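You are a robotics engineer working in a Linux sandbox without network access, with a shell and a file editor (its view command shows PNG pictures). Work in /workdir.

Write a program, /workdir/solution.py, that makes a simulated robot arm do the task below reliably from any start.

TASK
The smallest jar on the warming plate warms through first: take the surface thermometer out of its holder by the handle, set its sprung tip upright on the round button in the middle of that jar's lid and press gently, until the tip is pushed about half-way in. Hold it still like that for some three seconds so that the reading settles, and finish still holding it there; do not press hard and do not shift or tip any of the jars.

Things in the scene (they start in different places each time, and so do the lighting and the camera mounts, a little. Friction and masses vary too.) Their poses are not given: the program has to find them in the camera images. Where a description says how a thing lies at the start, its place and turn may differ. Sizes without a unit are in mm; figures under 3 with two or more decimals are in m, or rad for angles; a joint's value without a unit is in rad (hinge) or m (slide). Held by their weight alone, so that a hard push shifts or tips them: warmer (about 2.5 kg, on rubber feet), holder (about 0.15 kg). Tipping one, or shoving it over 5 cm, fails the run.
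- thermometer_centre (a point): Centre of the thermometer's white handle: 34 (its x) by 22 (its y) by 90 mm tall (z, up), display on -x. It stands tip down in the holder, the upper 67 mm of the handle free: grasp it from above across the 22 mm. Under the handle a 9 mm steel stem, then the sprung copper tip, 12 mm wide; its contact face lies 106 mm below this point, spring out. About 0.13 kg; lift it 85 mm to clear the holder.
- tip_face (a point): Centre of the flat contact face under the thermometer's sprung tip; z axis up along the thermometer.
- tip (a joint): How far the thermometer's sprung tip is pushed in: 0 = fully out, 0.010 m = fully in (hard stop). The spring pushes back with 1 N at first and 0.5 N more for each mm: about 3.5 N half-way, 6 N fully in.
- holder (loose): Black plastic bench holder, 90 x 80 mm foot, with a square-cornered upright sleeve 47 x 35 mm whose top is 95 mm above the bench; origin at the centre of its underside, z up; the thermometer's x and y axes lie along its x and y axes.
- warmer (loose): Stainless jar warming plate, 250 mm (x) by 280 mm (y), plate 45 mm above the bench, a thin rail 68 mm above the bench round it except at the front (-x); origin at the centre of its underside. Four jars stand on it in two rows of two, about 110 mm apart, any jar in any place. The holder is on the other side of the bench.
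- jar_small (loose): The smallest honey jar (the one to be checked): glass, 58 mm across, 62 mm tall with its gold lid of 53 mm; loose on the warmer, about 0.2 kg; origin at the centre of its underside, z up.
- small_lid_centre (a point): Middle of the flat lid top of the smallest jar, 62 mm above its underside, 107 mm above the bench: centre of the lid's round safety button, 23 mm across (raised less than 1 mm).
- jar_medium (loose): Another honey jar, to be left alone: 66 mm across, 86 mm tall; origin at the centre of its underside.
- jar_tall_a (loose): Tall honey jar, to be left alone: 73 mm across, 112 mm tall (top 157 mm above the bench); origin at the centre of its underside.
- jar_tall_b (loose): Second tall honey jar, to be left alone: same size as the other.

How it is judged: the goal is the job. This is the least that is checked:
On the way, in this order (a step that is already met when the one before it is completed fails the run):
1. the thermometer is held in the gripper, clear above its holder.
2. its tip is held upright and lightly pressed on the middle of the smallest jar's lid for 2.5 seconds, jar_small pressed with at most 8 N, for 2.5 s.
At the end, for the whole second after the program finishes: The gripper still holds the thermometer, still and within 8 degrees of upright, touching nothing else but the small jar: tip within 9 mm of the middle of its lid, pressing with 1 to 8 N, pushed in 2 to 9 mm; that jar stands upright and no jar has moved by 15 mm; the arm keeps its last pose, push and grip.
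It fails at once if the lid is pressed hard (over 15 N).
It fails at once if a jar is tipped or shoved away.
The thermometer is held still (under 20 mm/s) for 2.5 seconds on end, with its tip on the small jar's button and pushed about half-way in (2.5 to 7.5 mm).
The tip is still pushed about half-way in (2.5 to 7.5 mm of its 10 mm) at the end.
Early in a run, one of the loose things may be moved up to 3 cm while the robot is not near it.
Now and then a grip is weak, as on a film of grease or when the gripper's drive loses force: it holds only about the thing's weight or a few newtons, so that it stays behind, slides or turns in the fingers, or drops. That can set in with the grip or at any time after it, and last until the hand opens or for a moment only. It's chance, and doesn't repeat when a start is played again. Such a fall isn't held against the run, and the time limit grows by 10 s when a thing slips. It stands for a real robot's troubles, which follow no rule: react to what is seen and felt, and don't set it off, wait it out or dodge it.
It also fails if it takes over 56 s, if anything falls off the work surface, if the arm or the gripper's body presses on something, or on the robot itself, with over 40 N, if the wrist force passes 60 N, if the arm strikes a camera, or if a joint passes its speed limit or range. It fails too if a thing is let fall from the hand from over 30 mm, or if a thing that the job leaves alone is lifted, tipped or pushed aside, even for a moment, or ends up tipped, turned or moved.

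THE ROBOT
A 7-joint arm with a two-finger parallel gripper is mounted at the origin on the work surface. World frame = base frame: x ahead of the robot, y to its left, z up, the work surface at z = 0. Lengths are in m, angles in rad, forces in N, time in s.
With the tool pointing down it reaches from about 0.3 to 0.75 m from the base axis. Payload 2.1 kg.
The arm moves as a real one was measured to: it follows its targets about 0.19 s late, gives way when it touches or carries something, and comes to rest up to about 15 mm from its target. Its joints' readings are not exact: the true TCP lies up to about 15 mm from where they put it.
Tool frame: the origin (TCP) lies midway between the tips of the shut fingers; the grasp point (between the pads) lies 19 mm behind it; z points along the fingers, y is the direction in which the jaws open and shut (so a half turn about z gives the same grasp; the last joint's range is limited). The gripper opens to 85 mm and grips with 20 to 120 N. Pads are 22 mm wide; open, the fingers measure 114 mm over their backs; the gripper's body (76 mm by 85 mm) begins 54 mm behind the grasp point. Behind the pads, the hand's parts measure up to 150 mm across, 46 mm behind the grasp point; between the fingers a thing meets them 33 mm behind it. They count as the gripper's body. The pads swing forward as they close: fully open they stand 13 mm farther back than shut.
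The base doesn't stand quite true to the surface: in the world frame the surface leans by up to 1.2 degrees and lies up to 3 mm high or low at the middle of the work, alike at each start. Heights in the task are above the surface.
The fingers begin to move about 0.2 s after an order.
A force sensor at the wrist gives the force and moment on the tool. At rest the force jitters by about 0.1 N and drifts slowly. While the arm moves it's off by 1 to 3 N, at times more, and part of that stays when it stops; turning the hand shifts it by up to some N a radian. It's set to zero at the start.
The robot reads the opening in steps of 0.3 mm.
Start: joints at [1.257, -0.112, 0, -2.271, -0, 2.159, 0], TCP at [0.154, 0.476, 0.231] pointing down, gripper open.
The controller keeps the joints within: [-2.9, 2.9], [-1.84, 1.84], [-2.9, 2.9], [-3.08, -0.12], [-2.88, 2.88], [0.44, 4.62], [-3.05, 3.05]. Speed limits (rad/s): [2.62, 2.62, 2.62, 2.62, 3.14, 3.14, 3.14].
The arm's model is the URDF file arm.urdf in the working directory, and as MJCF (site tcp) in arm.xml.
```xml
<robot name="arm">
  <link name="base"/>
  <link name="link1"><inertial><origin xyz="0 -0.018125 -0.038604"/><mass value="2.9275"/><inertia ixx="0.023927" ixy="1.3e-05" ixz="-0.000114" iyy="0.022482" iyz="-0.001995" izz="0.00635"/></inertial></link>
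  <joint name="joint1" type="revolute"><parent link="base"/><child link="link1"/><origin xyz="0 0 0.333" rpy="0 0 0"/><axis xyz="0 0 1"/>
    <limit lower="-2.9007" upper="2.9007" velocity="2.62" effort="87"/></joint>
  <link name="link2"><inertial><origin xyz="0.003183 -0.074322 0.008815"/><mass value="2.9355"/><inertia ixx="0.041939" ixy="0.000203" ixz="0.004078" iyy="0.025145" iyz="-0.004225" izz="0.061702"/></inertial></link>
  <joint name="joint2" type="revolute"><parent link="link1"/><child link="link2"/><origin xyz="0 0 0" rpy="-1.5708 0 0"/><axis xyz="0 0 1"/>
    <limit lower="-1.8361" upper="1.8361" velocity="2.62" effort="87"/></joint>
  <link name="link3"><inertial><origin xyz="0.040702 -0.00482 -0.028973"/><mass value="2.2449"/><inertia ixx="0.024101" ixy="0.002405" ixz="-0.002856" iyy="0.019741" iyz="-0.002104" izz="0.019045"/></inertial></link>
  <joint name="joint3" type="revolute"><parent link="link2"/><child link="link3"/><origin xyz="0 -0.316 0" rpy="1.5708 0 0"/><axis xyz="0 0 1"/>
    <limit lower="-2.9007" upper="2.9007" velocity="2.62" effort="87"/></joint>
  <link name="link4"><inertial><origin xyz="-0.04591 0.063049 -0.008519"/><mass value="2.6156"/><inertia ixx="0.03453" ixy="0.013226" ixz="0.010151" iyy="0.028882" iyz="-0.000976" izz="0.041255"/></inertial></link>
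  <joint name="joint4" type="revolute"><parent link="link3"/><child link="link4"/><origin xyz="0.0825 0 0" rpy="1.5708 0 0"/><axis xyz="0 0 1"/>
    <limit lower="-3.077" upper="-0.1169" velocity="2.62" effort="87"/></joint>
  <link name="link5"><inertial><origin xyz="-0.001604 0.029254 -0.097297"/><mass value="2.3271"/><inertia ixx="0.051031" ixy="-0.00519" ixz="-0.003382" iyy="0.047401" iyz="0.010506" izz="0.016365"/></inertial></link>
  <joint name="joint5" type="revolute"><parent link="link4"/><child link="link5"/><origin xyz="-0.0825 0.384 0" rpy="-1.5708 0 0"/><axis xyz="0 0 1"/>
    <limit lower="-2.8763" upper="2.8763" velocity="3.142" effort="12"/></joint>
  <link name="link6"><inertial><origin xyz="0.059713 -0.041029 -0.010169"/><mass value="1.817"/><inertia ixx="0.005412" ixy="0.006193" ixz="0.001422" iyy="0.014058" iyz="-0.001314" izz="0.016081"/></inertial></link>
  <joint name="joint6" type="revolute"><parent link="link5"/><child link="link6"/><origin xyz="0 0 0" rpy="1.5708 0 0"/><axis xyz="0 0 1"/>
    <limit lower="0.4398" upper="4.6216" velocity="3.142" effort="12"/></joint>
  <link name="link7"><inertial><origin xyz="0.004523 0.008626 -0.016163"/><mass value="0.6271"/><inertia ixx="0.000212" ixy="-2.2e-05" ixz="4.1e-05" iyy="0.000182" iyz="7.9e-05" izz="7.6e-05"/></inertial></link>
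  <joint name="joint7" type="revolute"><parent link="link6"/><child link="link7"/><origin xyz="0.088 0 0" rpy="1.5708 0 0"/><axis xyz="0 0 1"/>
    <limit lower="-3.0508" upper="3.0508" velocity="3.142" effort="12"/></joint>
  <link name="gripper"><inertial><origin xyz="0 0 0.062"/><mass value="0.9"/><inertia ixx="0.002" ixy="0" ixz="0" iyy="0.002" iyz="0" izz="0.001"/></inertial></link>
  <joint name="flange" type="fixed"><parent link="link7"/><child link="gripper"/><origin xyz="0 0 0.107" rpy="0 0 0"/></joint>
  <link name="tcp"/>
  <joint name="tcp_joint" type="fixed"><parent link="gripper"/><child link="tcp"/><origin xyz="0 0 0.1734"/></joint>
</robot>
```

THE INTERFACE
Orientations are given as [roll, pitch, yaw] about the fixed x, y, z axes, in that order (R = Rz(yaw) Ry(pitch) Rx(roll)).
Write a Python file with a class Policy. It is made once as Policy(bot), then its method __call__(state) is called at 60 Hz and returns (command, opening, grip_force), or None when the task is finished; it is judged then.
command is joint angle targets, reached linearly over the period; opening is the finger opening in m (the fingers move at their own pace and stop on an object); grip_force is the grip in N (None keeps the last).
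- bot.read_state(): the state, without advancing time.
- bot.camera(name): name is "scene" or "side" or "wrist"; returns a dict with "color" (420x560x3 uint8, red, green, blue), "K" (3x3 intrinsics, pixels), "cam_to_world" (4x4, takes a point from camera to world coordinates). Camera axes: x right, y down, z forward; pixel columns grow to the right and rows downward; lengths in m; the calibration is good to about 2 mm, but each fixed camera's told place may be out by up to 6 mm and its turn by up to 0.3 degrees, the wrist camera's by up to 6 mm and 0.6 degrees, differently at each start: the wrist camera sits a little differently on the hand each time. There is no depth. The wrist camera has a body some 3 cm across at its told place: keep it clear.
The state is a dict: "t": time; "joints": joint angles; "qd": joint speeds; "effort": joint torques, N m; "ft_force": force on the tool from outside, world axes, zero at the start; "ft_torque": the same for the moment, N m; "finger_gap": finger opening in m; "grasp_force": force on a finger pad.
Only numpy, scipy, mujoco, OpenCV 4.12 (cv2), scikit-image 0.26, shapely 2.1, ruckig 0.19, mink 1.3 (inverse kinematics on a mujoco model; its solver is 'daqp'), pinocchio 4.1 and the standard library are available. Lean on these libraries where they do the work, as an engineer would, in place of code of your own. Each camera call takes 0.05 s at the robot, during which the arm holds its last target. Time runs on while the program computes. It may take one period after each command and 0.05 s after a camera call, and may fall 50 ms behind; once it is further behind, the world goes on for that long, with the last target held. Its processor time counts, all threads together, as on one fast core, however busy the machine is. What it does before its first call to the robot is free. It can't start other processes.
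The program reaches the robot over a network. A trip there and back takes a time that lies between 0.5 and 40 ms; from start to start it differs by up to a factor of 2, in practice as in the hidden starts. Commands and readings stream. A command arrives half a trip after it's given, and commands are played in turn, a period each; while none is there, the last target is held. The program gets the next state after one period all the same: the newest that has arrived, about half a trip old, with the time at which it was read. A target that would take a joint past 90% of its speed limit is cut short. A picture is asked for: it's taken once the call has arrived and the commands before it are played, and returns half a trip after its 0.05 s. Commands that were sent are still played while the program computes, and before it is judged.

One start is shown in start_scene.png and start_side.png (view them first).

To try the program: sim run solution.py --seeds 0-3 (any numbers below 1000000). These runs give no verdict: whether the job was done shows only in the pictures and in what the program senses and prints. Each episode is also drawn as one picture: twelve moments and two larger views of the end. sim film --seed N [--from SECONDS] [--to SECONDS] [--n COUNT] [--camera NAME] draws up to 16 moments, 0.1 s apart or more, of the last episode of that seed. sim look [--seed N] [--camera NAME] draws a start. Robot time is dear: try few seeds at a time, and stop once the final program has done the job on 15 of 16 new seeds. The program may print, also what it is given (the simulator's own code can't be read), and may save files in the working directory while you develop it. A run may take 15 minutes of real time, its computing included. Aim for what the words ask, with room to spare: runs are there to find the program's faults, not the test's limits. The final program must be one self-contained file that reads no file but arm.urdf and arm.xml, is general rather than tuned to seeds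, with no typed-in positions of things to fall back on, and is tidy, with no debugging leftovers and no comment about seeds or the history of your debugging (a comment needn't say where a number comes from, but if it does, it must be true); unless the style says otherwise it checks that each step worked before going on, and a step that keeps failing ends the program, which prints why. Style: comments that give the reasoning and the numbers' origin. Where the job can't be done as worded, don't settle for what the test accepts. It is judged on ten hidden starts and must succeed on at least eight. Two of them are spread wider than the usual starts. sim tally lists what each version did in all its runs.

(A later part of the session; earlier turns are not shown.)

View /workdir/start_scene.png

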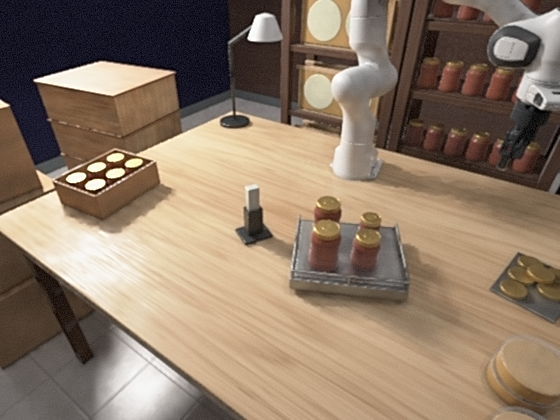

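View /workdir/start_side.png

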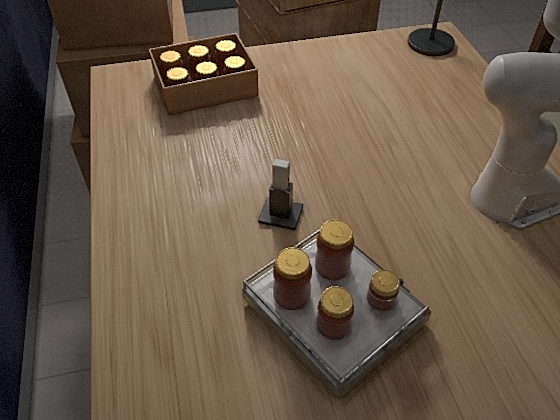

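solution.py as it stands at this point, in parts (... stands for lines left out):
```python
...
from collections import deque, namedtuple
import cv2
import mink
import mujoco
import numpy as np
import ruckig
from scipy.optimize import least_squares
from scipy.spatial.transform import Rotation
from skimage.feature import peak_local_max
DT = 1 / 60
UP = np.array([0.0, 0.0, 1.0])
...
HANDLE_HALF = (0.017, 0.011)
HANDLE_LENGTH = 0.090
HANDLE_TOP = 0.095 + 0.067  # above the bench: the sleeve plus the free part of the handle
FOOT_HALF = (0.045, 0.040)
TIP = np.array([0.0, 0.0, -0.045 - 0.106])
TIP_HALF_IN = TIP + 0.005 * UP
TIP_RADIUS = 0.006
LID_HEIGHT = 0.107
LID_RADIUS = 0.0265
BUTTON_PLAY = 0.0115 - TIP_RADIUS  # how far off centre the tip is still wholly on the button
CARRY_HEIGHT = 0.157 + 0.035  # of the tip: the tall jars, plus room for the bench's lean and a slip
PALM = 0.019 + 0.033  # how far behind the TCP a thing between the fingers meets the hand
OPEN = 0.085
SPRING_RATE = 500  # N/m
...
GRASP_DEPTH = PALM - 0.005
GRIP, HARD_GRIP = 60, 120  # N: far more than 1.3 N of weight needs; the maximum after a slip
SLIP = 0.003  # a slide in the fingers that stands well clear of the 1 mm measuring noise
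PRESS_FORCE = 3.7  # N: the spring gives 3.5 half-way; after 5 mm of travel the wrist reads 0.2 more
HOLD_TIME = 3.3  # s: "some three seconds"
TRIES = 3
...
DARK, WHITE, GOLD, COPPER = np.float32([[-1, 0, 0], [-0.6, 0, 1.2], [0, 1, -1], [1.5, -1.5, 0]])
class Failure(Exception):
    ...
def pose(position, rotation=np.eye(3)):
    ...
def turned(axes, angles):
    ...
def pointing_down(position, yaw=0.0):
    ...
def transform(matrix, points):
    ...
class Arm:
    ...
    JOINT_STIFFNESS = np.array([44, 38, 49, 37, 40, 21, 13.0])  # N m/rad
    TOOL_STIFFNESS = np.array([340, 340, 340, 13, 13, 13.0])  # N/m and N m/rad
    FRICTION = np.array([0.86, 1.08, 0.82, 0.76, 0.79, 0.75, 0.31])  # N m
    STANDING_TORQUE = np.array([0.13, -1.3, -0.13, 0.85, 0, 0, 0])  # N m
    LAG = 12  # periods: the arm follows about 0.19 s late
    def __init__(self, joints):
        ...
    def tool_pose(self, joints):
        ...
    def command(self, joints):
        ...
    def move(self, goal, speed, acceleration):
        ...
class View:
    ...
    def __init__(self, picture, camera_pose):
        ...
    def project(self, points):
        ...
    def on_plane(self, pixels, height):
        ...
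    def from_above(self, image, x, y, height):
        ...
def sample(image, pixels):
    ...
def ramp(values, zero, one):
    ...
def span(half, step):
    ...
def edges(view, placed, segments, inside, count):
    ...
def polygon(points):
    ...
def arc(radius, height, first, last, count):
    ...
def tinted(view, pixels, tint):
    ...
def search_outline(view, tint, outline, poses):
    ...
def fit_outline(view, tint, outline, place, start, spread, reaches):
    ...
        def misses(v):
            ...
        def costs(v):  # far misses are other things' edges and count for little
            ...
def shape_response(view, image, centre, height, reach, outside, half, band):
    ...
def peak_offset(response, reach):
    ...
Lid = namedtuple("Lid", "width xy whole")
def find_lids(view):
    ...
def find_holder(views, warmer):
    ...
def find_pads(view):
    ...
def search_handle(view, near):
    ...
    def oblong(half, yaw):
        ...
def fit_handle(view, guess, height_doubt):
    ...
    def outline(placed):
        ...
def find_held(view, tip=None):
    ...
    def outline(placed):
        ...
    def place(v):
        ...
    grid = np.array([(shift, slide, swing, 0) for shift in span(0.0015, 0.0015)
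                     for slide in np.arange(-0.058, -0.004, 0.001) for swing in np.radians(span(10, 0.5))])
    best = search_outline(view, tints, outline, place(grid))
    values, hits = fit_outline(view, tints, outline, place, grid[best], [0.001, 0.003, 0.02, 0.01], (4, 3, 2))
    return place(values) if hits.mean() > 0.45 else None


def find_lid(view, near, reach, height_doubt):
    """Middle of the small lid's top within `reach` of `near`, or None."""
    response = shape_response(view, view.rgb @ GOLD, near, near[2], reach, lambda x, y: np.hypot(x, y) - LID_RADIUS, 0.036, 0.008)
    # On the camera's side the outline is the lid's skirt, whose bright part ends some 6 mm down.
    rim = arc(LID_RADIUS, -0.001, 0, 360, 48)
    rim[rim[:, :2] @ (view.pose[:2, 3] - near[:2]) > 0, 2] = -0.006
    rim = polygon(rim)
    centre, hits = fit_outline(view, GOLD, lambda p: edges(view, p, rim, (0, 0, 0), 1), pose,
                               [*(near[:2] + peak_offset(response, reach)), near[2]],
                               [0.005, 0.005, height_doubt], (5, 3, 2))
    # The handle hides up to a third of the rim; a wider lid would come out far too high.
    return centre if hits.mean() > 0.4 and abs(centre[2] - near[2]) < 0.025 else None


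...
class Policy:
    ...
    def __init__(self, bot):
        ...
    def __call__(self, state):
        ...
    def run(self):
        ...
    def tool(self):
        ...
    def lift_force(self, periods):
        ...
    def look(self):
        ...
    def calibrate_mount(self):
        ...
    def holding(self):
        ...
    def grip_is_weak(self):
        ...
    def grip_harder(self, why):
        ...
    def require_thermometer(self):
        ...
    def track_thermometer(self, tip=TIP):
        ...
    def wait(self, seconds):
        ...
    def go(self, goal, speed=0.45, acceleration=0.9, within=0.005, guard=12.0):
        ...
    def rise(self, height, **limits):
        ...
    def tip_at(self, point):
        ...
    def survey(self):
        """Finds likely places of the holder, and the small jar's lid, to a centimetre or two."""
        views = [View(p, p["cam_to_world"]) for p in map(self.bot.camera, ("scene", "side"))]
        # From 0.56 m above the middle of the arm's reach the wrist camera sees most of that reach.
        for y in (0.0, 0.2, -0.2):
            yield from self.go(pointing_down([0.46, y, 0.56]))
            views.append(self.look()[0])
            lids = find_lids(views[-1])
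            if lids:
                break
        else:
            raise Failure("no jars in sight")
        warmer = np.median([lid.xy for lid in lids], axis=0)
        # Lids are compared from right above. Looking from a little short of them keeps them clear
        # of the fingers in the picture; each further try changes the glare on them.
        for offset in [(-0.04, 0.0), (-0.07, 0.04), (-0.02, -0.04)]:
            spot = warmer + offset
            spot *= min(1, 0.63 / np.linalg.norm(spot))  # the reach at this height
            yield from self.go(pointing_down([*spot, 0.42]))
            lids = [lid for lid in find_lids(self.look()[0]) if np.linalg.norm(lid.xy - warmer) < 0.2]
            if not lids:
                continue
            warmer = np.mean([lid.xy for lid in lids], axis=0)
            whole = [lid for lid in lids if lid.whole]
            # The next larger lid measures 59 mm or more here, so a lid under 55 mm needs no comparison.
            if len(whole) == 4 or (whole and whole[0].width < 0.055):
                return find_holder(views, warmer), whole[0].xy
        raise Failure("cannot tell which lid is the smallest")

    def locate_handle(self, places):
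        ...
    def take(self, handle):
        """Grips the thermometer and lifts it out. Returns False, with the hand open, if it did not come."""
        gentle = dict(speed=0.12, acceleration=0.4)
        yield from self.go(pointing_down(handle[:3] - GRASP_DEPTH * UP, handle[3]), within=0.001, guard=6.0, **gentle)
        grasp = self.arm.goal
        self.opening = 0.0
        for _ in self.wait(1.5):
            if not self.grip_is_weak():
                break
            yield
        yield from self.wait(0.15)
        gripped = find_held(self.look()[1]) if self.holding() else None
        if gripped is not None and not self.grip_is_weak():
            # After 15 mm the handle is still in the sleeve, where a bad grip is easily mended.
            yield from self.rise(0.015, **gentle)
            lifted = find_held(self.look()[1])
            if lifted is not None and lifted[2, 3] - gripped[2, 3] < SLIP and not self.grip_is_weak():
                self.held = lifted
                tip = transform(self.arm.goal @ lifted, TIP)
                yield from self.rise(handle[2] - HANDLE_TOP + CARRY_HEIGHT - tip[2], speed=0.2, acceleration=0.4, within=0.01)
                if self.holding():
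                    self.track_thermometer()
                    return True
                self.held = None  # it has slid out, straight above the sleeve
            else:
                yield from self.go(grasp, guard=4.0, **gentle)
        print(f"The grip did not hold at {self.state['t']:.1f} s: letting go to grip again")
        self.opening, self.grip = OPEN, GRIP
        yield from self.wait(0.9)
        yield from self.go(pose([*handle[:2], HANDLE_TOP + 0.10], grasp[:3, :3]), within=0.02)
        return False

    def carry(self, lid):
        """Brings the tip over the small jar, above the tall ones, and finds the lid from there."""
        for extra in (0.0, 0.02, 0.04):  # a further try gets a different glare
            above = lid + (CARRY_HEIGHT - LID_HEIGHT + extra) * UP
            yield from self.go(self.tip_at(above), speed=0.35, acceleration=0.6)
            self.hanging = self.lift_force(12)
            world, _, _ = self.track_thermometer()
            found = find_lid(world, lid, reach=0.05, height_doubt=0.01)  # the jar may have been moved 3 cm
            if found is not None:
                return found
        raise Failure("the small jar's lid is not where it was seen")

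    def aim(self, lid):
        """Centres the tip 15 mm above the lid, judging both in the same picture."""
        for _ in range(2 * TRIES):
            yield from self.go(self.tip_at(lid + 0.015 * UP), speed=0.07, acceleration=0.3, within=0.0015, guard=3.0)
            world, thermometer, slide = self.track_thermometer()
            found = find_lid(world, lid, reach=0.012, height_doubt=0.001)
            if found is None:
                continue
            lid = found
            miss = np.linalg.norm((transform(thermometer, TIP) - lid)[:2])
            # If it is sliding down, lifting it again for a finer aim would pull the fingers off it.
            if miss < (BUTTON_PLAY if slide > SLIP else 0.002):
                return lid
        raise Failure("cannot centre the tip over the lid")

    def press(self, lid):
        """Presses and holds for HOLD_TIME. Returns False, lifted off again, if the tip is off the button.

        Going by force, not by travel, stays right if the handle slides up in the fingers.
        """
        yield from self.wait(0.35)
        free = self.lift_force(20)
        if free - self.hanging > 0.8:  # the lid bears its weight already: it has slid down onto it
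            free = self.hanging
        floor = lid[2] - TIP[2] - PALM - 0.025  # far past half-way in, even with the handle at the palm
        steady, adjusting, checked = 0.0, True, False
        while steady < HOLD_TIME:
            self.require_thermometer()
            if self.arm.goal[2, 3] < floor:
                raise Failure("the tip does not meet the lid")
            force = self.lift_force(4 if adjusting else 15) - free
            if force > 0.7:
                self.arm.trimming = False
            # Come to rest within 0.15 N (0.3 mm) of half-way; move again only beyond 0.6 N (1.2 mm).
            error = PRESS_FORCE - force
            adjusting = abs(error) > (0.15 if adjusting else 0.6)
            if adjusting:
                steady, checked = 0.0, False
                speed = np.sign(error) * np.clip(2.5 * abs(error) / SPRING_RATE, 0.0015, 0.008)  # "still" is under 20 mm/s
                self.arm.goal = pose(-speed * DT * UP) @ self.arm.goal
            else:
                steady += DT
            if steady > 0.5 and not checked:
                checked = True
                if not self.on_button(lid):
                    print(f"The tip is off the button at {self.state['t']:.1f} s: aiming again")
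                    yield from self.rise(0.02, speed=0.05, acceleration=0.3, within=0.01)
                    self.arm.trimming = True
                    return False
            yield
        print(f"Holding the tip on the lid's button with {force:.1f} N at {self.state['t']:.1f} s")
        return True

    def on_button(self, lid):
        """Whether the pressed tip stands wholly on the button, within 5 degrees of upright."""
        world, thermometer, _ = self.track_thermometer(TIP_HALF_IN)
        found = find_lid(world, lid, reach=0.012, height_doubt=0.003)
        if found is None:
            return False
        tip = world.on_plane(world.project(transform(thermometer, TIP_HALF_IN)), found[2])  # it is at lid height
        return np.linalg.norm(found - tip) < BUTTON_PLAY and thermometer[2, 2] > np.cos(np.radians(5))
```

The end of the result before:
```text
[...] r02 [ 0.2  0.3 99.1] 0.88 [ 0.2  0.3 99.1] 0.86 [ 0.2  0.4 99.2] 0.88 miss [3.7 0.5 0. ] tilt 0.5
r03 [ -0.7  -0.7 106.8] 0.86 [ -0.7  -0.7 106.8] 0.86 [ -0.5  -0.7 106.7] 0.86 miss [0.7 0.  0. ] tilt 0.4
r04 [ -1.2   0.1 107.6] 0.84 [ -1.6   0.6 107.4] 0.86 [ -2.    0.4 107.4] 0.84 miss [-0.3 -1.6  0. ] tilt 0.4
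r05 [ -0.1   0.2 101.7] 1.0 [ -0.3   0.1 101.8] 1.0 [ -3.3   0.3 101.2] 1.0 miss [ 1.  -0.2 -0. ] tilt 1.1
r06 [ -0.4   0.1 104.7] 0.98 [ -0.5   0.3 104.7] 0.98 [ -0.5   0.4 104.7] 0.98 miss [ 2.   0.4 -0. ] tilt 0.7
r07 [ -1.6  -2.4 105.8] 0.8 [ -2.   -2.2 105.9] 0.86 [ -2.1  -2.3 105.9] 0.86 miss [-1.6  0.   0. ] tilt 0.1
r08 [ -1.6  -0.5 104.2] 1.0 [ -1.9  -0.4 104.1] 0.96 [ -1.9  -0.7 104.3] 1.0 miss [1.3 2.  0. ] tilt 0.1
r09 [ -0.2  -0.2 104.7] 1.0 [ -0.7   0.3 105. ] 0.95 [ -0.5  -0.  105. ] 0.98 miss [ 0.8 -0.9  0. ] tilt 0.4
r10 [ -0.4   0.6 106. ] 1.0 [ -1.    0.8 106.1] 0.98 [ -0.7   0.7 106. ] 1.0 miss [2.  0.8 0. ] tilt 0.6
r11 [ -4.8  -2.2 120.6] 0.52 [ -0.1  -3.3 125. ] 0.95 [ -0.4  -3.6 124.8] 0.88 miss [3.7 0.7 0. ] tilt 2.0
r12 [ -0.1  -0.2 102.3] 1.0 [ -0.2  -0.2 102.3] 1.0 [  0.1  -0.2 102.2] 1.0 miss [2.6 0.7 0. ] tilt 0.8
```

```bash
cd /workdir; cat > dev/t6.py <<'E'
import sys;sys.path.insert(0,'.')
import pickle,glob,numpy as np
from solution import *
np.set_printoptions(precision=1,suppress=True,linewidth=200)
arm=Arm(np.array([0,0,0,-2,0,2,0.]));R=[]
for f in sorted(glob.glob('dev/runs/*')):
    W,L,mount,told=pickle.load(open(f,'rb'))
    F=np.array([l[0]['ft_force'] for l in L]);X=np.array([arm.tool_pose(l[0]['joints'])[:3,3] for l in L])
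    k=len(L)-1;fz=np.convolve(F[:,2],np.ones(5)/5,'same')
    while X[k,2]-X[-1,2]<.008 and k>0:k-=1
    c=k+np.argmax(fz[k:]-np.median(F[k-20:k,2])>.8)
    T=W[-2]['cam_to_world']@np.linalg.inv(told);v=View(W[-2],T@mount);H=find_held(View(W[-2],mount),TIP);l=find_lid(v,np.r_[T[:2,3],.107],.02,.01)
    T2=W[-1]['cam_to_world']@np.linalg.inv(told);v2=View(W[-1],T2@mount);l2=find_lid(v2,l,.02,.01);H2=find_held(View(W[-1],mount),TIP_HALF_IN)
    tip=transform(T@H,TIP);miss=(v2.on_plane(v2.project(transform(T2@H2,TIP_HALF_IN)),l2[2])-l2)@T2[:3,0]
    r=np.array([transform(H,TIP)[2],l[2],l2[2],X[c,2]-l[2],(tip-l)[2],T[2,3]-X[c,2],(tip-l)@T[:3,0],(T2[:3,3]-T[:3,3])@T[:3,0],miss])*1e3;R.append(r);print(f[-7:-4],r)
print('tipz lidz lidz2 tipz_by_touch gap_est gap_true aimx movex miss');print(np.mean(R,0),np.std(R,0))
E
python dev/t6.py
```

```text
r00 [103.7 106.4 106.  106.4  11.7   9.    0.4  -0.2   1.4]
r01 [105.7 103.6 106.7 112.1  14.1   7.7   0.4  -0.3   3.2]
r02 [ 99.1 111.2 111.9 102.9  12.7   8.9  -0.1   1.5   3.7]
r03 [106.8 107.7 107.3 100.8  11.6  17.6   2.5  -0.4   0.7]
r04 [107.4 107.8 108.7 105.8   9.8  11.5   1.   -0.5   0.7]
r05 [101.8 107.1 107.6 103.7  14.2  12.4   2.    0.4   1. ]
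r06 [104.7 104.9 105.7 105.6  12.5  11.5   0.6  -0.1   2. ]
r07 [105.9 109.6 110.5  98.5  12.6  20.    1.9  -1.3  -1.2]
r08 [104.1 104.3 105.  111.5  13.9   6.6   1.3  -1.6   2.3]
r09 [105.  105.1 105.5 107.   11.    9.    1.6  -1.7   1.1]
r10 [106.1 106.1 105.  105.   10.8  11.8   1.2  -0.5   0.5]
r11 [125.  107.6 108.8 122.3   9.6  12.3   3.2   0.4   3.5]
r12 [102.3 107.4 107.8 105.4  14.   11.    0.8   0.2   2.5]
tipz lidz lidz2 tipz_by_touch gap_est gap_true aimx movex miss
[106.  106.8 107.4 106.7  12.2  11.5   1.3  -0.3   1.7] [5.9 2.  2.1 5.7 1.6 3.6 0.9 0.8 1.3]
```

```bash
cd /workdir; sed -i 's/find_lid(world, lid, reach=0.012, height_doubt=0.001)/find_lid(world, lid, reach=0.012)/; s/find_lid(world, lid, reach=0.012, height_doubt=0.003)/find_lid(world, lid, reach=0.012)/; s/reach=0.05, height_doubt=0.01)/reach=0.05)/; s/def find_lid(view, near, reach, height_doubt)/def find_lid(view, near, reach)/; s/\[0.005, 0.005, height_doubt\], (5, 3, 2)/[0.005] * 3, (5, 3, 2)/' solution.py
python - <<'E'
s=open('/workdir/solution.py').read()
def rep(a,b):
    global s
    assert a in s,a
    s=s.replace(a,b)
rep('''        tip = world.on_plane(world.project(transform(thermometer, TIP_HALF_IN)), found[2])  # it is at lid height
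        return np.linalg.norm(found - tip) < BUTTON_PLAY and thermometer[2, 2] > np.cos(np.radians(5))
''','''        # Touching the lid, the tip is known to be at the lid's height.
        tip = world.on_plane(world.project(transform(thermometer, TIP_HALF_IN)), found[2])
        miss, lean = np.linalg.norm(found - tip), np.degrees(np.arccos(thermometer[2, 2]))
        print(f"The tip stands {1000 * miss:.1f} mm from the lid's middle and leans {lean:.1f} degrees")
        return miss < BUTTON_PLAY and lean < 5
''')
rep('''print(f"The tip is off the button at {self.state['t']:.1f} s: aiming again")''','''print(f"Not squarely on the button at {self.state['t']:.1f} s: aiming again")''')
open('/workdir/solution.py','w').write(s)
E
sed -n 1,420p solution.py; awk 'length>120{print FNR": "length}' solution.py
```

```text
"""Take the surface thermometer from its holder and press its tip on the smallest jar's lid.

The joint readings and the cameras' told places are each off by more than the job allows, so
they only serve to get near. The last centimetres are measured in single wrist pictures that
show both parts that must meet (pads and handle, then tip and lid), and the depth of the press
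comes from the wrist force, zeroed just above the lid.

Lengths are in m. Poses are 4x4 matrices. The thermometer's frame has its origin in the middle
of the handle's top, z up, display on -x.
"""
from collections import deque, namedtuple

import cv2
import mink
import mujoco
import numpy as np
import ruckig
from scipy.optimize import least_squares
from scipy.spatial.transform import Rotation
from skimage.feature import peak_local_max

DT = 1 / 60
UP = np.array([0.0, 0.0, 1.0])

# Sizes, from the task description.
HANDLE_HALF = (0.017, 0.011)
HANDLE_LENGTH = 0.090
HANDLE_TOP = 0.095 + 0.067  # above the bench: the sleeve plus the free part of the handle
FOOT_HALF = (0.045, 0.040)
TIP = np.array([0.0, 0.0, -0.045 - 0.106])
TIP_HALF_IN = TIP + 0.005 * UP
TIP_RADIUS = 0.006
LID_HEIGHT = 0.107
LID_RADIUS = 0.0265
BUTTON_PLAY = 0.0115 - TIP_RADIUS  # how far off centre the tip is still wholly on the button
CARRY_HEIGHT = 0.157 + 0.035  # of the tip: the tall jars, plus room for the bench's lean and a slip
PALM = 0.019 + 0.033  # how far behind the TCP a thing between the fingers meets the hand
OPEN = 0.085
SPRING_RATE = 500  # N/m

# A deep grasp covers the pads fully and leaves the handle little room to slide up under the press.
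GRASP_DEPTH = PALM - 0.005
GRIP, HARD_GRIP = 60, 120  # N: far more than 1.3 N of weight needs; the maximum after a slip
SLIP = 0.003  # a slide in the fingers that stands well clear of the 1 mm measuring noise
PRESS_FORCE = 3.7  # N: the spring gives 3.5 half-way; after 5 mm of travel the wrist reads 0.2 more
HOLD_TIME = 3.3  # s: "some three seconds"
TRIES = 3

# Weights on red, green and blue that make a part stand out from the wood and steel round it.
DARK, WHITE, GOLD, COPPER = np.float32([[-1, 0, 0], [-0.6, 0, 1.2], [0, 1, -1], [1.5, -1.5, 0]])


class Failure(Exception):
    """A step that cannot be completed; the message says why."""


def pose(position, rotation=np.eye(3)):
    matrix = np.eye(4)
    matrix[:3, :3], matrix[:3, 3] = rotation, position
    return matrix


def turned(axes, angles):
    return Rotation.from_euler(axes, angles).as_matrix()


def pointing_down(position, yaw=0.0):
    return pose(position, turned("xz", [np.pi, yaw]))


def transform(matrix, points):
    return np.asarray(points) @ matrix[:3, :3].T + matrix[:3, 3]


# ------------------------------------------------------------------------------------ motion

class Arm:
    """Turns a wanted tool pose (`goal`) into joint targets that the soft arm really reaches.

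    Dry friction stops each joint short of its target. The target is therefore led by the
    deflection that makes the controller's springs supply that friction, and a slow integrator
    trims the rest. The four arrays were fitted to logged joint angles and torques of this arm.
    """

    JOINT_STIFFNESS = np.array([44, 38, 49, 37, 40, 21, 13.0])  # N m/rad
    TOOL_STIFFNESS = np.array([340, 340, 340, 13, 13, 13.0])  # N/m and N m/rad
    FRICTION = np.array([0.86, 1.08, 0.82, 0.76, 0.79, 0.75, 0.31])  # N m
    STANDING_TORQUE = np.array([0.13, -1.3, -0.13, 0.85, 0, 0, 0])  # N m
    LAG = 12  # periods: the arm follows about 0.19 s late

    def __init__(self, joints):
        self.model = mujoco.MjModel.from_xml_path("arm.xml")
        self.data = mujoco.MjData(self.model)
        self.configuration = mink.Configuration(self.model, joints)
        # At the edge of its reach the elbow stays bent and the tool tilts a little instead.
        self.model.jnt_range[3, 1] = -0.55
        self.tool_task = mink.FrameTask("tcp", "site", position_cost=4.0, orientation_cost=1.0)
        # Joint 3 stays at zero: that uses up the redundancy and keeps the arm in one plane.
        self.elbow_task = mink.PostureTask(self.model, cost=[0, 0, 1, 0, 0, 0, 0])
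        self.elbow_task.set_target(np.zeros(7))
        self.limits = [mink.ConfigurationLimit(self.model, min_distance_from_limits=0.1)]
        self.goal = self.tool_pose(joints)
        self.wanted = deque([np.array(joints)] * (self.LAG + 1), self.LAG + 1)
        self.lean = np.zeros(7)  # -1 to 1: which way each joint's friction is being taken up
        self.trim = np.zeros(7)
        self.trimming = True  # off in contact, where a position error must not build up force

    def tool_pose(self, joints):
        self.data.qpos[:] = joints
        mujoco.mj_kinematics(self.model, self.data)
        return pose(self.data.site_xpos[0], self.data.site_xmat[0].reshape(3, 3))

    def command(self, joints):
        self.tool_task.set_target(mink.SE3.from_matrix(self.goal))
        for _ in range(2):
            step = mink.solve_ik(self.configuration, [self.tool_task, self.elbow_task], 1.0,
                                 "daqp", damping=2e-4, limits=self.limits)
            self.configuration.integrate_inplace(step, 1.0)
        wanted = self.configuration.q
        self.lean += (wanted - self.wanted[-1]) / 3e-4  # swings over within 0.6 mrad of travel
        self.wanted.append(wanted)
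        # Only in slow motion is the error against the delayed path free of timing error.
        if self.trimming and np.abs(wanted - self.wanted[0]).max() < 0.02:
            error = self.wanted[0] - joints
            self.lean += 6 * DT * np.sign(error) * np.clip(np.abs(error) / 7e-4 - 1, 0, 1)
            self.trim = np.clip(self.trim + 1.5 * DT * error, -0.03, 0.03)
        self.lean = np.clip(self.lean, -1, 1)
        jacobian = self.configuration.get_frame_jacobian("tcp", "site")
        stiffness = np.diag(self.JOINT_STIFFNESS) + jacobian.T * self.TOOL_STIFFNESS @ jacobian
        # Supplying only 85% of the friction keeps a model error from making a joint hunt.
        torque = self.STANDING_TORQUE + 0.85 * self.FRICTION * self.lean
        return wanted + self.trim + np.linalg.solve(stiffness, torque)

    def move(self, goal, speed, acceleration):
        """Leads the goal along a straight, jerk-limited path, one period per step."""
        start = self.goal
        shift = goal[:3, 3] - start[:3, 3]
        turn = Rotation.from_matrix(goal[:3, :3] @ start[:3, :3].T).as_rotvec()
        length = max(np.linalg.norm(shift), 0.3 * np.linalg.norm(turn), 1e-5)  # 1 rad as 0.3 m
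        request, path = ruckig.InputParameter(1), ruckig.Trajectory(1)
        request.target_position = [length]
        request.max_velocity = [speed]
        request.max_acceleration = [acceleration]
        request.max_jerk = [5 * acceleration]
        ruckig.Ruckig(1).calculate(request, path)
        for t in np.arange(DT, path.duration + DT, DT):
            share = path.at_time(min(t, path.duration))[0][0] / length
            self.goal = pose(start[:3, 3] + share * shift,
                             Rotation.from_rotvec(share * turn).as_matrix() @ start[:3, :3])
            yield


# ------------------------------------------------------------------------------ vision tools

class View:
    """A picture and the camera's pose in the frame in which things are to be measured."""

    def __init__(self, picture, camera_pose):
        self.K, self.pose = picture["K"], camera_pose
        self.rgb = cv2.GaussianBlur(picture["color"].astype(np.float32) / 255, (0, 0), 0.9)
        self.hue, self.saturation, self.value = cv2.split(cv2.cvtColor(self.rgb, cv2.COLOR_RGB2HSV))

    def project(self, points):
        local = (points - self.pose[:3, 3]) @ self.pose[:3, :3]
        return local[..., :2] / local[..., 2:] * np.diag(self.K)[:2] + self.K[:2, 2]

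    def on_plane(self, pixels, height):
        flat = (np.asarray(pixels, float) - self.K[:2, 2]) / np.diag(self.K)[:2]
        rays = flat @ self.pose[:3, :2].T + self.pose[:3, 2]
        return self.pose[:3, 3] + rays * (height - self.pose[2, 3]) / rays[..., 2:]

    def from_above(self, image, x, y, height):
        """The image resampled on a level grid with the axes x and y."""
        return sample(image, self.project(np.stack(np.meshgrid(x, y, height, indexing="ij"), -1)[:, :, 0]))


def sample(image, pixels):
    pixels = pixels.astype(np.float32)
    return cv2.remap(image, pixels[..., 0], pixels[..., 1], cv2.INTER_LINEAR)


def ramp(values, zero, one):
    return np.clip((values - zero) / (one - zero), 0, 1)


def span(half, step):
    return np.arange(-half, half + step / 2, step)


def edges(view, placed, segments, inside, count):
    """Points along straight model edges, and their normals in the picture, away from `inside`."""
    a, b = np.moveaxis(np.asarray(segments, float), 1, 0)
    shares = (np.arange(count)[:, None] + 0.5) / count
    points = (a[:, None] + shares * (b - a)[:, None]).reshape(-1, 3)
    start, end, centre = (view.project(transform(placed, p)) for p in (a, b, inside))
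    normals = (end - start)[:, ::-1] * [1, -1]
    normals /= np.linalg.norm(normals, axis=1, keepdims=True)
    normals[np.sum(normals * (start - centre), axis=1) < 0] *= -1
    return points, np.repeat(normals, count, axis=0)


def polygon(points):
    return list(zip(points[:-1], points[1:]))


def arc(radius, height, first, last, count):
    angles = np.radians(np.linspace(first, last, count + 1))
    return np.c_[radius * np.cos(angles), radius * np.sin(angles), np.full(count + 1, height)]


def tinted(view, pixels, tint):
    """The picture at `pixels`, weighted by a tint: one for all, or one for each column."""
    return np.sum(sample(view.rgb, pixels) * np.float32(tint), axis=-1)


def search_outline(view, tint, outline, poses):
    """Index of the pose that puts most of the outline on edges; no one edge may outvote the rest."""
    points, normals = outline(poses[len(poses) // 2])
    pixels = view.project(points @ poses[:, :3, :3].transpose(0, 2, 1) + poses[:, None, :3, 3])
    steps = tinted(view, pixels - 2 * normals, tint) - tinted(view, pixels + 2 * normals, tint)
    return np.clip(steps, -0.15, 0.15).sum(axis=1).argmax()


def fit_outline(view, tint, outline, place, start, spread, reaches):
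    """Pulls a model's outline onto the picture's edges.

    `place(values)` is the model's pose and `outline(pose)` its edge points and their normals.
    Each round looks `reach` pixels along the normals for the steepest fall of `tint` and
    solves for the values, which are expected within `spread` of `start`. Returns the values
    and, for each point, whether it ended within 1.5 pixels of an edge.
    """
    start, spread = np.array(start, float), np.array(spread)
    values = start
    for reach in reaches:
        points, normals = outline(place(values))
        pixels = view.project(transform(place(values), points))
        offsets = span(reach + 1, 0.25)
        profiles = tinted(view, pixels + offsets[:, None, None] * normals, tint).T
        steps = profiles[:, :-8] - profiles[:, 8:]
        found = pixels + offsets[steps.argmax(axis=1) + 4, None] * normals
        seen = steps.max(axis=1) > 0.02  # anything less is noise

        def misses(v):
            return np.sum((view.project(transform(place(v), points)) - found) * normals, axis=1)

        def costs(v):  # far misses are other things' edges and count for little
            miss = misses(v)[seen]
            return np.r_[miss / (1 + (miss / (0.35 * reach)) ** 2) ** 0.4, 0.5 * (v - start) / spread]

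        values = least_squares(costs, values, x_scale=spread, max_nfev=8).x
    return values, seen & (np.abs(misses(values)) < 1.5)


def shape_response(view, image, centre, height, reach, outside, half, band):
    """Mean just inside minus mean just outside a level shape, for each place within `reach`.

    `outside(x, y)` is the signed distance from the shape, which fits within +-`half`.
    """
    steps = span(reach + half, 0.002)
    flat = view.from_above(image, centre[0] + steps, centre[1] + steps, height)
    distance = outside(*np.meshgrid(span(half, 0.002), span(half, 0.002), indexing="ij"))
    inner, outer = (-band < distance) & (distance < 0), (0 < distance) & (distance < band)
    template = inner / inner.sum() - outer / outer.sum()
    return np.maximum(cv2.matchTemplate(flat, template.astype(np.float32), cv2.TM_CCORR), 0)


def peak_offset(response, reach):
    return 0.002 * np.array(np.unravel_index(response.argmax(), response.shape)) - reach


# ------------------------------------------------------------------------ finding the things

Lid = namedtuple("Lid", "width xy whole")


def find_lids(view):
    """The gold lids on the steel plate, narrowest first.

    All are measured at the small lid's height, where the wider lids, being higher, look wider
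    still. Gold is as yellow as the bench's wood or more, and some 1.6 times as saturated.
    """
    wood = (view.saturation > 0.2) & (view.value > 0.35)
    gold = ((view.saturation > 1.3 * np.median(view.saturation[wood])) & (view.value > 0.3)
            & (view.hue > np.median(view.hue[wood]) - 3) & (view.hue < 60)).astype(np.uint8)
    gold = cv2.morphologyEx(gold, cv2.MORPH_CLOSE, np.ones((3, 3)))
    gold = cv2.morphologyEx(gold, cv2.MORPH_OPEN, cv2.getStructuringElement(cv2.MORPH_ELLIPSE, (9, 9)))
    steel = ((view.saturation < 0.17) & (view.value > 0.3)).astype(np.float32)
    lids = []
    for contour in cv2.findContours(gold, cv2.RETR_EXTERNAL, cv2.CHAIN_APPROX_NONE)[0]:
        rim = view.on_plane(contour[:, 0], LID_HEIGHT)[:, :2].astype(np.float32)
        xy, radius = cv2.minEnclosingCircle(rim)
        around = view.project(arc(radius + 0.018, LID_HEIGHT, 0, 360, 24) + [*xy, 0])
        on_plate = sample(steel, around[None]).mean() > 0.15  # not so the jars in the crate
        if 0.019 < radius < 0.046 and on_plate and abs(xy[1]) < 0.5:
            inside = np.all((contour > 1) & (contour < np.array(gold.shape[::-1]) - 2))
            whole = inside and cv2.contourArea(cv2.convexHull(rim)) > 0.72 * np.pi * radius ** 2
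            lids.append(Lid(2 * radius, np.array(xy), whole))
    return sorted(lids, key=lambda lid: lid.width)


def find_holder(views, warmer):
    """Spots within reach that the views show as white over black amid bare bench, likeliest first."""
    x, y = np.arange(0.2, 0.9, 0.005), span(0.5, 0.005)
    ring = np.zeros((33, 33), np.float32)
    cv2.circle(ring, (16, 16), 16, 1.0)  # 80 mm out: just beyond the foot
    votes = 0
    for view in views:
        saturation, value = (np.median(view.from_above(image, x, y, 0.0))
                             for image in (view.saturation, view.value))  # of the wood
        grey = ramp(view.saturation / saturation, 0.9, 0.5)
        white = grey * ramp(view.value / value, 0.3, 0.55)
        dark = ramp(view.value / value, 0.85, 0.5)
        handle = np.mean([view.from_above(white, x, y, z) for z in (0.135, 0.145, 0.155)], axis=0)
        sleeve = np.mean([view.from_above(dark, x, y, z) for z in (0.005, 0.02, 0.035, 0.05)], axis=0)
        bench = cv2.filter2D(view.from_above(1 - grey, x, y, 0.0), -1, ring / ring.sum())
        votes = votes + handle * sleeve * bench ** 2
    votes = cv2.GaussianBlur(votes, (0, 0), 1)
    votes[np.hypot(x[:, None] - warmer[0], y - warmer[1]) < 0.14] = 0
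    peaks = peak_local_max(votes, min_distance=12, threshold_abs=0.4, num_peaks=TRIES)  # a clear view gives nearly 1
    return [np.array([x[i], y[j]]) for i, j in peaks]


def find_pads(view):
    """How far the open pads appear from their true place in the tool frame, or None.

    The pads' inner faces stand 42.6 mm either side and end 13 mm behind the TCP; their
    bevelled outline measures 19.5 mm across in the pictures.
    """
    x, y, z = 0.00975, 0.0426, -0.013
    segments, inside = [], []
    for side in (1, -1):
        segments += [[(-0.005, side * y, z), (0.007, side * y, z)],
                     [(x, side * y, z - 0.005), (x, side * y, z - 0.021)],
                     [(-x, side * (y + 0.002), z), (-x, side * (y + 0.006), z)]]
        inside += [(0, side * (y + 0.002), z - 0.015)] * 3
    shifts = np.mgrid[-8:9, -8:9, -8:9:2].reshape(3, -1).T / 1000
    best = search_outline(view, DARK, lambda p: edges(view, p, segments, inside, 4),
                          np.array([pose(shift) for shift in shifts]))
    shift, hits = fit_outline(view, DARK, lambda p: edges(view, p, segments, inside, 12),
                              pose, shifts[best], [0.004] * 3, (4, 2))
    return shift if hits.mean() > 0.6 else None


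def search_handle(view, near):
    """Rough (x, y, z, yaw) of the handle's top: a white oblong over the foot's dark oblong."""
    reach, darkness = 0.06, -np.log(view.rgb[..., 0] + 0.05)

    def oblong(half, yaw):
        c, s = np.cos(yaw), np.sin(yaw)
        return lambda x, y: np.maximum(abs(c * x + s * y) - half[0], abs(c * y - s * x) - half[1])

    yaws = np.radians(np.arange(-90, 90, 6))
    responses = np.array([
        np.sqrt(shape_response(view, darkness, near, 0.008, reach, oblong(FOOT_HALF, yaw), 0.07, 0.008))
        + np.sqrt(shape_response(view, view.rgb @ WHITE, near, HANDLE_TOP, reach, oblong(HANDLE_HALF, yaw), 0.03, 0.006))
        for yaw in yaws])
    best = responses.max(axis=(1, 2)).argmax()
    return np.r_[near + peak_offset(responses[best], reach), HANDLE_TOP, yaws[best]]


def fit_handle(view, guess, height_doubt):
    """(x, y, z, yaw) of the standing handle's top, from its silhouette, or None."""
    rounding = 0.002  # of the handle's edges, as seen in the pictures
    x, y = np.array(HANDLE_HALF) - rounding
    box = np.array([(i * x, j * y, z) for z in (-rounding, -0.06) for i in (1, -1) for j in (1, -1)])

    def outline(placed):
        hull = cv2.convexHull(np.float32(view.project(transform(placed, box))), returnPoints=False)[:, 0]
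        segments = [(box[i], box[j]) for i, j in zip(hull, np.roll(hull, 1)) if min(i, j) < 4]
        points, normals = edges(view, placed, segments, (0, 0, -0.03), 12)
        return points + rounding * normals @ view.pose[:3, :2].T @ placed[:3, :3], normals

    values, hits = fit_outline(view, WHITE, outline, lambda v: pose(v[:3], turned("z", v[3])),
                               guess, [0.005, 0.005, height_doubt, 0.1], (8, 4, 2))
    return values if hits.mean() > 0.5 else None


def find_held(view, tip=None):
    """The held thermometer's pose in the tool frame, or None. `tip` is the tip's face, if in sight.

    The grasp centres it in x. Between flat pads it can then slide along z and swing about y;
    the small sideways terms take up what is left of the camera's error. The display's frame
    and the two buttons below it were measured in wrist pictures.
    """
    x = -HANDLE_HALF[0]
    frame = [(x, -0.008, -0.0083), (x, -0.008, -0.041), (x, 0.0099, -0.041), (x, 0.0099, -0.0083)]
    button = arc(1, 0, 0, 360, 8)[:, [2, 0, 1]] * [0, 0.0047, 0.0062]
    parts = [(polygon(frame + frame[:1]), (x, 0, -0.024), 6)]
    parts += [(polygon(button + centre), centre, 1) for centre in [(x, 0.0008, -0.0501), (x, 0.0008, -0.0629)]]
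    tints = [DARK] * (4 * 6 + 2 * 8)
    if tip is not None:  # the handle hides its far half
        parts.append((polygon(arc(TIP_RADIUS, tip[2], 105, 255, 16)), tip, 1))
        tints += [COPPER] * 16

    def outline(placed):
        return tuple(map(np.vstack, zip(*(edges(view, placed, *part) for part in parts))))

    def place(v):
        """Sideways shift, slide, swing about the grasp point, sideways lean; takes whole grids too."""
        v = np.asarray(v)
        placed = np.tile(np.eye(4), v.shape[:-1] + (1, 1))
        placed[..., :3, :3] = turned("xy", np.stack([np.pi + v[..., 3], v[..., 2]], axis=-1))
        placed[..., :3, 3] = np.stack([(v[..., 1] + 0.019) * np.sin(v[..., 2]), v[..., 0], v[..., 1]], axis=-1)
        return placed

    grid = np.array([(shift, slide, swing, 0) for shift in span(0.0015, 0.0015)
                     for slide in np.arange(-0.058, -0.004, 0.001) for swing in np.radians(span(10, 0.5))])
    best = search_outline(view, tints, outline, place(grid))
    values, hits = fit_outline(view, tints, outline, place, grid[best], [0.001, 0.003, 0.02, 0.01], (4, 3, 2))
    return place(values) if hits.mean() > 0.45 else None


def find_lid(view, near, reach):
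    """Middle of the small lid's top within `reach` of `near`, or None."""
    response = shape_response(view, view.rgb @ GOLD, near, near[2], reach, lambda x, y: np.hypot(x, y) - LID_RADIUS, 0.036, 0.008)
    # On the camera's side the outline is the lid's skirt, whose bright part ends some 6 mm down.
    rim = arc(LID_RADIUS, -0.001, 0, 360, 48)
    rim[rim[:, :2] @ (view.pose[:2, 3] - near[:2]) > 0, 2] = -0.006
    rim = polygon(rim)
    centre, hits = fit_outline(view, GOLD, lambda p: edges(view, p, rim, (0, 0, 0), 1), pose,
355: 121
415: 130
633: 126
696: 123
```

```bash
cd /workdir; python - <<'E'
s=open('solution.py').read()
def rep(a,b):
    global s
    assert a in s,a
    s=s.replace(a,b)
rep("HANDLE_LENGTH = 0.090\n","")
rep("            # The next larger lid measures 59 mm or more here, so a lid under 55 mm needs no comparison.\n","            # The small lid is 53 mm and the next looks about 60, so one under 55 needs no comparison.\n")
rep("""    reach, darkness = 0.06, -np.log(view.rgb[..., 0] + 0.05)
""","""    reach = 0.06  # the survey's error, plus the 3 cm by which the holder may have been moved since
    dark, white = -np.log(view.rgb[..., 0] + 0.05), view.rgb @ WHITE
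""")
rep("shape_response(view, darkness,","shape_response(view, dark,");rep("shape_response(view, view.rgb @ WHITE,","shape_response(view, white,")
rep("    yaws = np.radians(np.arange(-90, 90, 6))\n","    yaws = np.radians(np.arange(-90, 90, 6))  # the half turn in which the display faces the robot\n")
rep("near[2], reach, lambda x, y: np.hypot(x, y) - LID_RADIUS, 0.036, 0.008)","near[2], reach,\n                              lambda x, y: np.hypot(x, y) - LID_RADIUS, 0.036, 0.008)")
rep("""                yield from self.rise(handle[2] - HANDLE_TOP + CARRY_HEIGHT - tip[2], speed=0.2, acceleration=0.4, within=0.01)
""","""                yield from self.rise(handle[2] - HANDLE_TOP + CARRY_HEIGHT - tip[2],
                                     speed=0.2, acceleration=0.4, within=0.01)
""")
rep("""                speed = np.sign(error) * np.clip(2.5 * abs(error) / SPRING_RATE, 0.0015, 0.008)  # "still" is under 20 mm/s
""","""                # At 8 mm/s at most, the arm's lag carries the force less than 1 N too far.
                speed = np.sign(error) * np.clip(2.5 * abs(error) / SPRING_RATE, 0.0015, 0.008)
""")
rep("""        self.configuration = mink.Configuration(self.model, joints)
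        # At the edge of its reach the elbow stays bent and the tool tilts a little instead.
        self.model.jnt_range[3, 1] = -0.55
""","""        self.configuration = mink.Configuration(self.model, joints)
        # At the edge of its reach the elbow stays bent and the tool tilts a little instead.
        self.model.jnt_range[3, 1] = -0.55
""")
open('solution.py','w').write(s)
E
python - <<'E'
import sys;sys.path[:0]=['/workdir','/workdir/dev']
import os;os.chdir('/workdir')
from solution import *
np.set_printoptions(precision=3,suppress=True)
class B:pass
b=B();b.arm=B();b.arm.goal=pointing_down([0,0,0],.7);b.held=pose([0,0,-.04],turned('xy',[np.pi,.08]))
T=Policy.tip_at(b,np.array([.5,0,.1]));print((T@b.held)[:3,2],transform(T@b.held,TIP),np.arctan2(T[1,0],T[0,0]))
for p,yaw in (([.72,.25,.30],1.2),([.76,-.2,.30],-1.),([.3,-.1,.115],1.4),([.45,.44,.42],0),([.3,-.42,.115],1.5)):
    a=Arm(np.array([1.257,-.11,0,-2.271,0,2.159,0]));Q=[]
    for g in (pointing_down([.46,0,.56]),pointing_down(p,yaw)):
        for _ in a.move(g,.45,.9):Q.append(a.command(a.wanted[0]))
    T=a.tool_pose(a.wanted[-1]);print(p,T[:3,3]-p,np.degrees(np.arccos(-T[2,2])).round(1),np.abs(np.diff(Q,axis=0)).max(0)*60,Q[-1])
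E
sim run solution.py --seeds 100-103
```

```text
[-0.  0.  1.] [ 0.5 -0.   0.1] 0.7000000000000001
[0.72, 0.25, 0.3] [-0.001 -0.    -0.   ] 0.2 [1.005 1.29  0.314 1.603 0.136 1.604 0.941] [ 0.342  0.874 -0.008 -0.628 -0.001  1.517 -0.875]
[0.76, -0.2, 0.3] [-0.009  0.002 -0.003] 2.7 [1.005 2.344 0.219 3.662 0.061 2.042 0.805] [-0.261  0.885  0.002 -0.629  0.002  1.574  0.752]
[0.3, -0.1, 0.115] [0. 0. 0.] 0.0 [1.005 1.49  0.219 1.595 0.061 1.303 1.641] [-0.331 -0.471 -0.    -2.969  0.003  2.511 -1.737]
[0.45, 0.44, 0.42] [-0. -0. -0.] 0.0 [1.005 1.075 0.28  1.144 0.157 1.195 0.863] [ 0.786  0.257 -0.008 -1.3   -0.003  1.548  0.787]
[0.3, -0.42, 0.115] [-0.  0.  0.] 0.0 [1.005 1.217 0.219 1.234 0.061 1.195 1.812] [-0.958  0.124  0.003 -2.318  0.003  2.448 -2.464]
seed 100: ran (29.03 s)
  peaks (forces smoothed over 0.04 s; joint_speed as a share of its limit): {'wrist_N': 3.23, 'joint_speed': 0.46}
  printed:
    The tip stands 1.8 mm from the lid's middle and leans 0.1 degrees
    Holding the tip on the lid's button with 3.5 N at 27.7 s
seed 101: ran (28.89 s)
  peaks (forces smoothed over 0.04 s; joint_speed as a share of its limit): {'wrist_N': 3.9, 'joint_speed': 0.39}
  printed:
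    The tip stands 0.9 mm from the lid's middle and leans 0.3 degrees
    Holding the tip on the lid's button with 3.6 N at 27.6 s
seed 102: ran (29.22 s)
  peaks (forces smoothed over 0.04 s; joint_speed as a share of its limit): {'wrist_N': 3.95, 'joint_speed': 0.39}
  printed:
    The tip stands 1.2 mm from the lid's middle and leans 0.3 degrees
    Holding the tip on the lid's button with 3.6 N at 27.9 s
seed 103: ran (29.49 s)
  peaks (forces smoothed over 0.04 s; joint_speed as a share of its limit): {'wrist_N': 3.13, 'joint_speed': 0.39}
  printed:
    The tip stands 2.0 mm from the lid's middle and leans 0.9 degrees
    Holding the tip on the lid's button with 3.6 N at 28.2 s
seed 100 drawn, picture: /workdir/pics/film_36_100.png
seed 101 drawn, picture: /workdir/pics/film_36_101.png
seed 102 drawn, picture: /workdir/pics/film_36_102.png
seed 103 drawn, picture: /workdir/pics/film_36_103.png
4 run
```

```bash
cd /workdir; sim run solution.py --seeds 104-109 | grep -v drawn
```

View /workdir/pics/film_36_103.png

```text
seed 104: ran (39.86 s)
  peaks (forces smoothed over 0.04 s; joint_speed as a share of its limit): {'wrist_N': 7.71, 'joint_speed': 0.39}
  printed:
    The grip did not hold at 13.9 s: letting go to grip again
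    The tip stands 1.4 mm from the lid's middle and leans 0.3 degrees
    Holding the tip on the lid's button with 3.6 N at 38.5 s
seed 105: ran (48.57 s)
  peaks (forces smoothed over 0.04 s; joint_speed as a share of its limit): {'wrist_N': 3.45, 'joint_speed': 0.39}
  printed:
    The grip did not hold at 13.3 s: letting go to grip again
    The grip did not hold at 23.0 s: letting go to grip again
    The tip stands 0.6 mm from the lid's middle and leans 0.5 degrees
    Holding the tip on the lid's button with 3.6 N at 47.2 s
seed 106: ran (8.87 s)
  peaks (forces smoothed over 0.04 s; joint_speed as a share of its limit): {'wrist_N': 1.63, 'joint_speed': 0.39}
  printed:
    Stopped at 7.5 s: cannot tell which lid is the smallest
seed 107: ran (28.76 s)
  peaks (forces smoothed over 0.04 s; joint_speed as a share of its limit): {'wrist_N': 2.39, 'joint_speed': 0.39}
  printed:
    The tip stands 1.9 mm from the lid's middle and leans 0.5 degrees
    Holding the tip on the lid's button with 3.6 N at 27.4 s
seed 108: ran (30.34 s, 0.06 s of it while the program computed)
  peaks (forces smoothed over 0.04 s; joint_speed as a share of its limit): {'wrist_N': 2.85, 'joint_speed': 0.39}
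  printed:
    The tip stands 1.6 mm from the lid's middle and leans 0.3 degrees
    Holding the tip on the lid's button with 3.7 N at 29.0 s
seed 109: ran (27.68 s)
  peaks (forces smoothed over 0.04 s; joint_speed as a share of its limit): {'wrist_N': 2.19, 'joint_speed': 0.39}
  printed:
    The tip stands 1.6 mm from the lid's middle and leans 0.2 degrees
    Holding the tip on the lid's button with 3.6 N at 26.4 s
6 run
```

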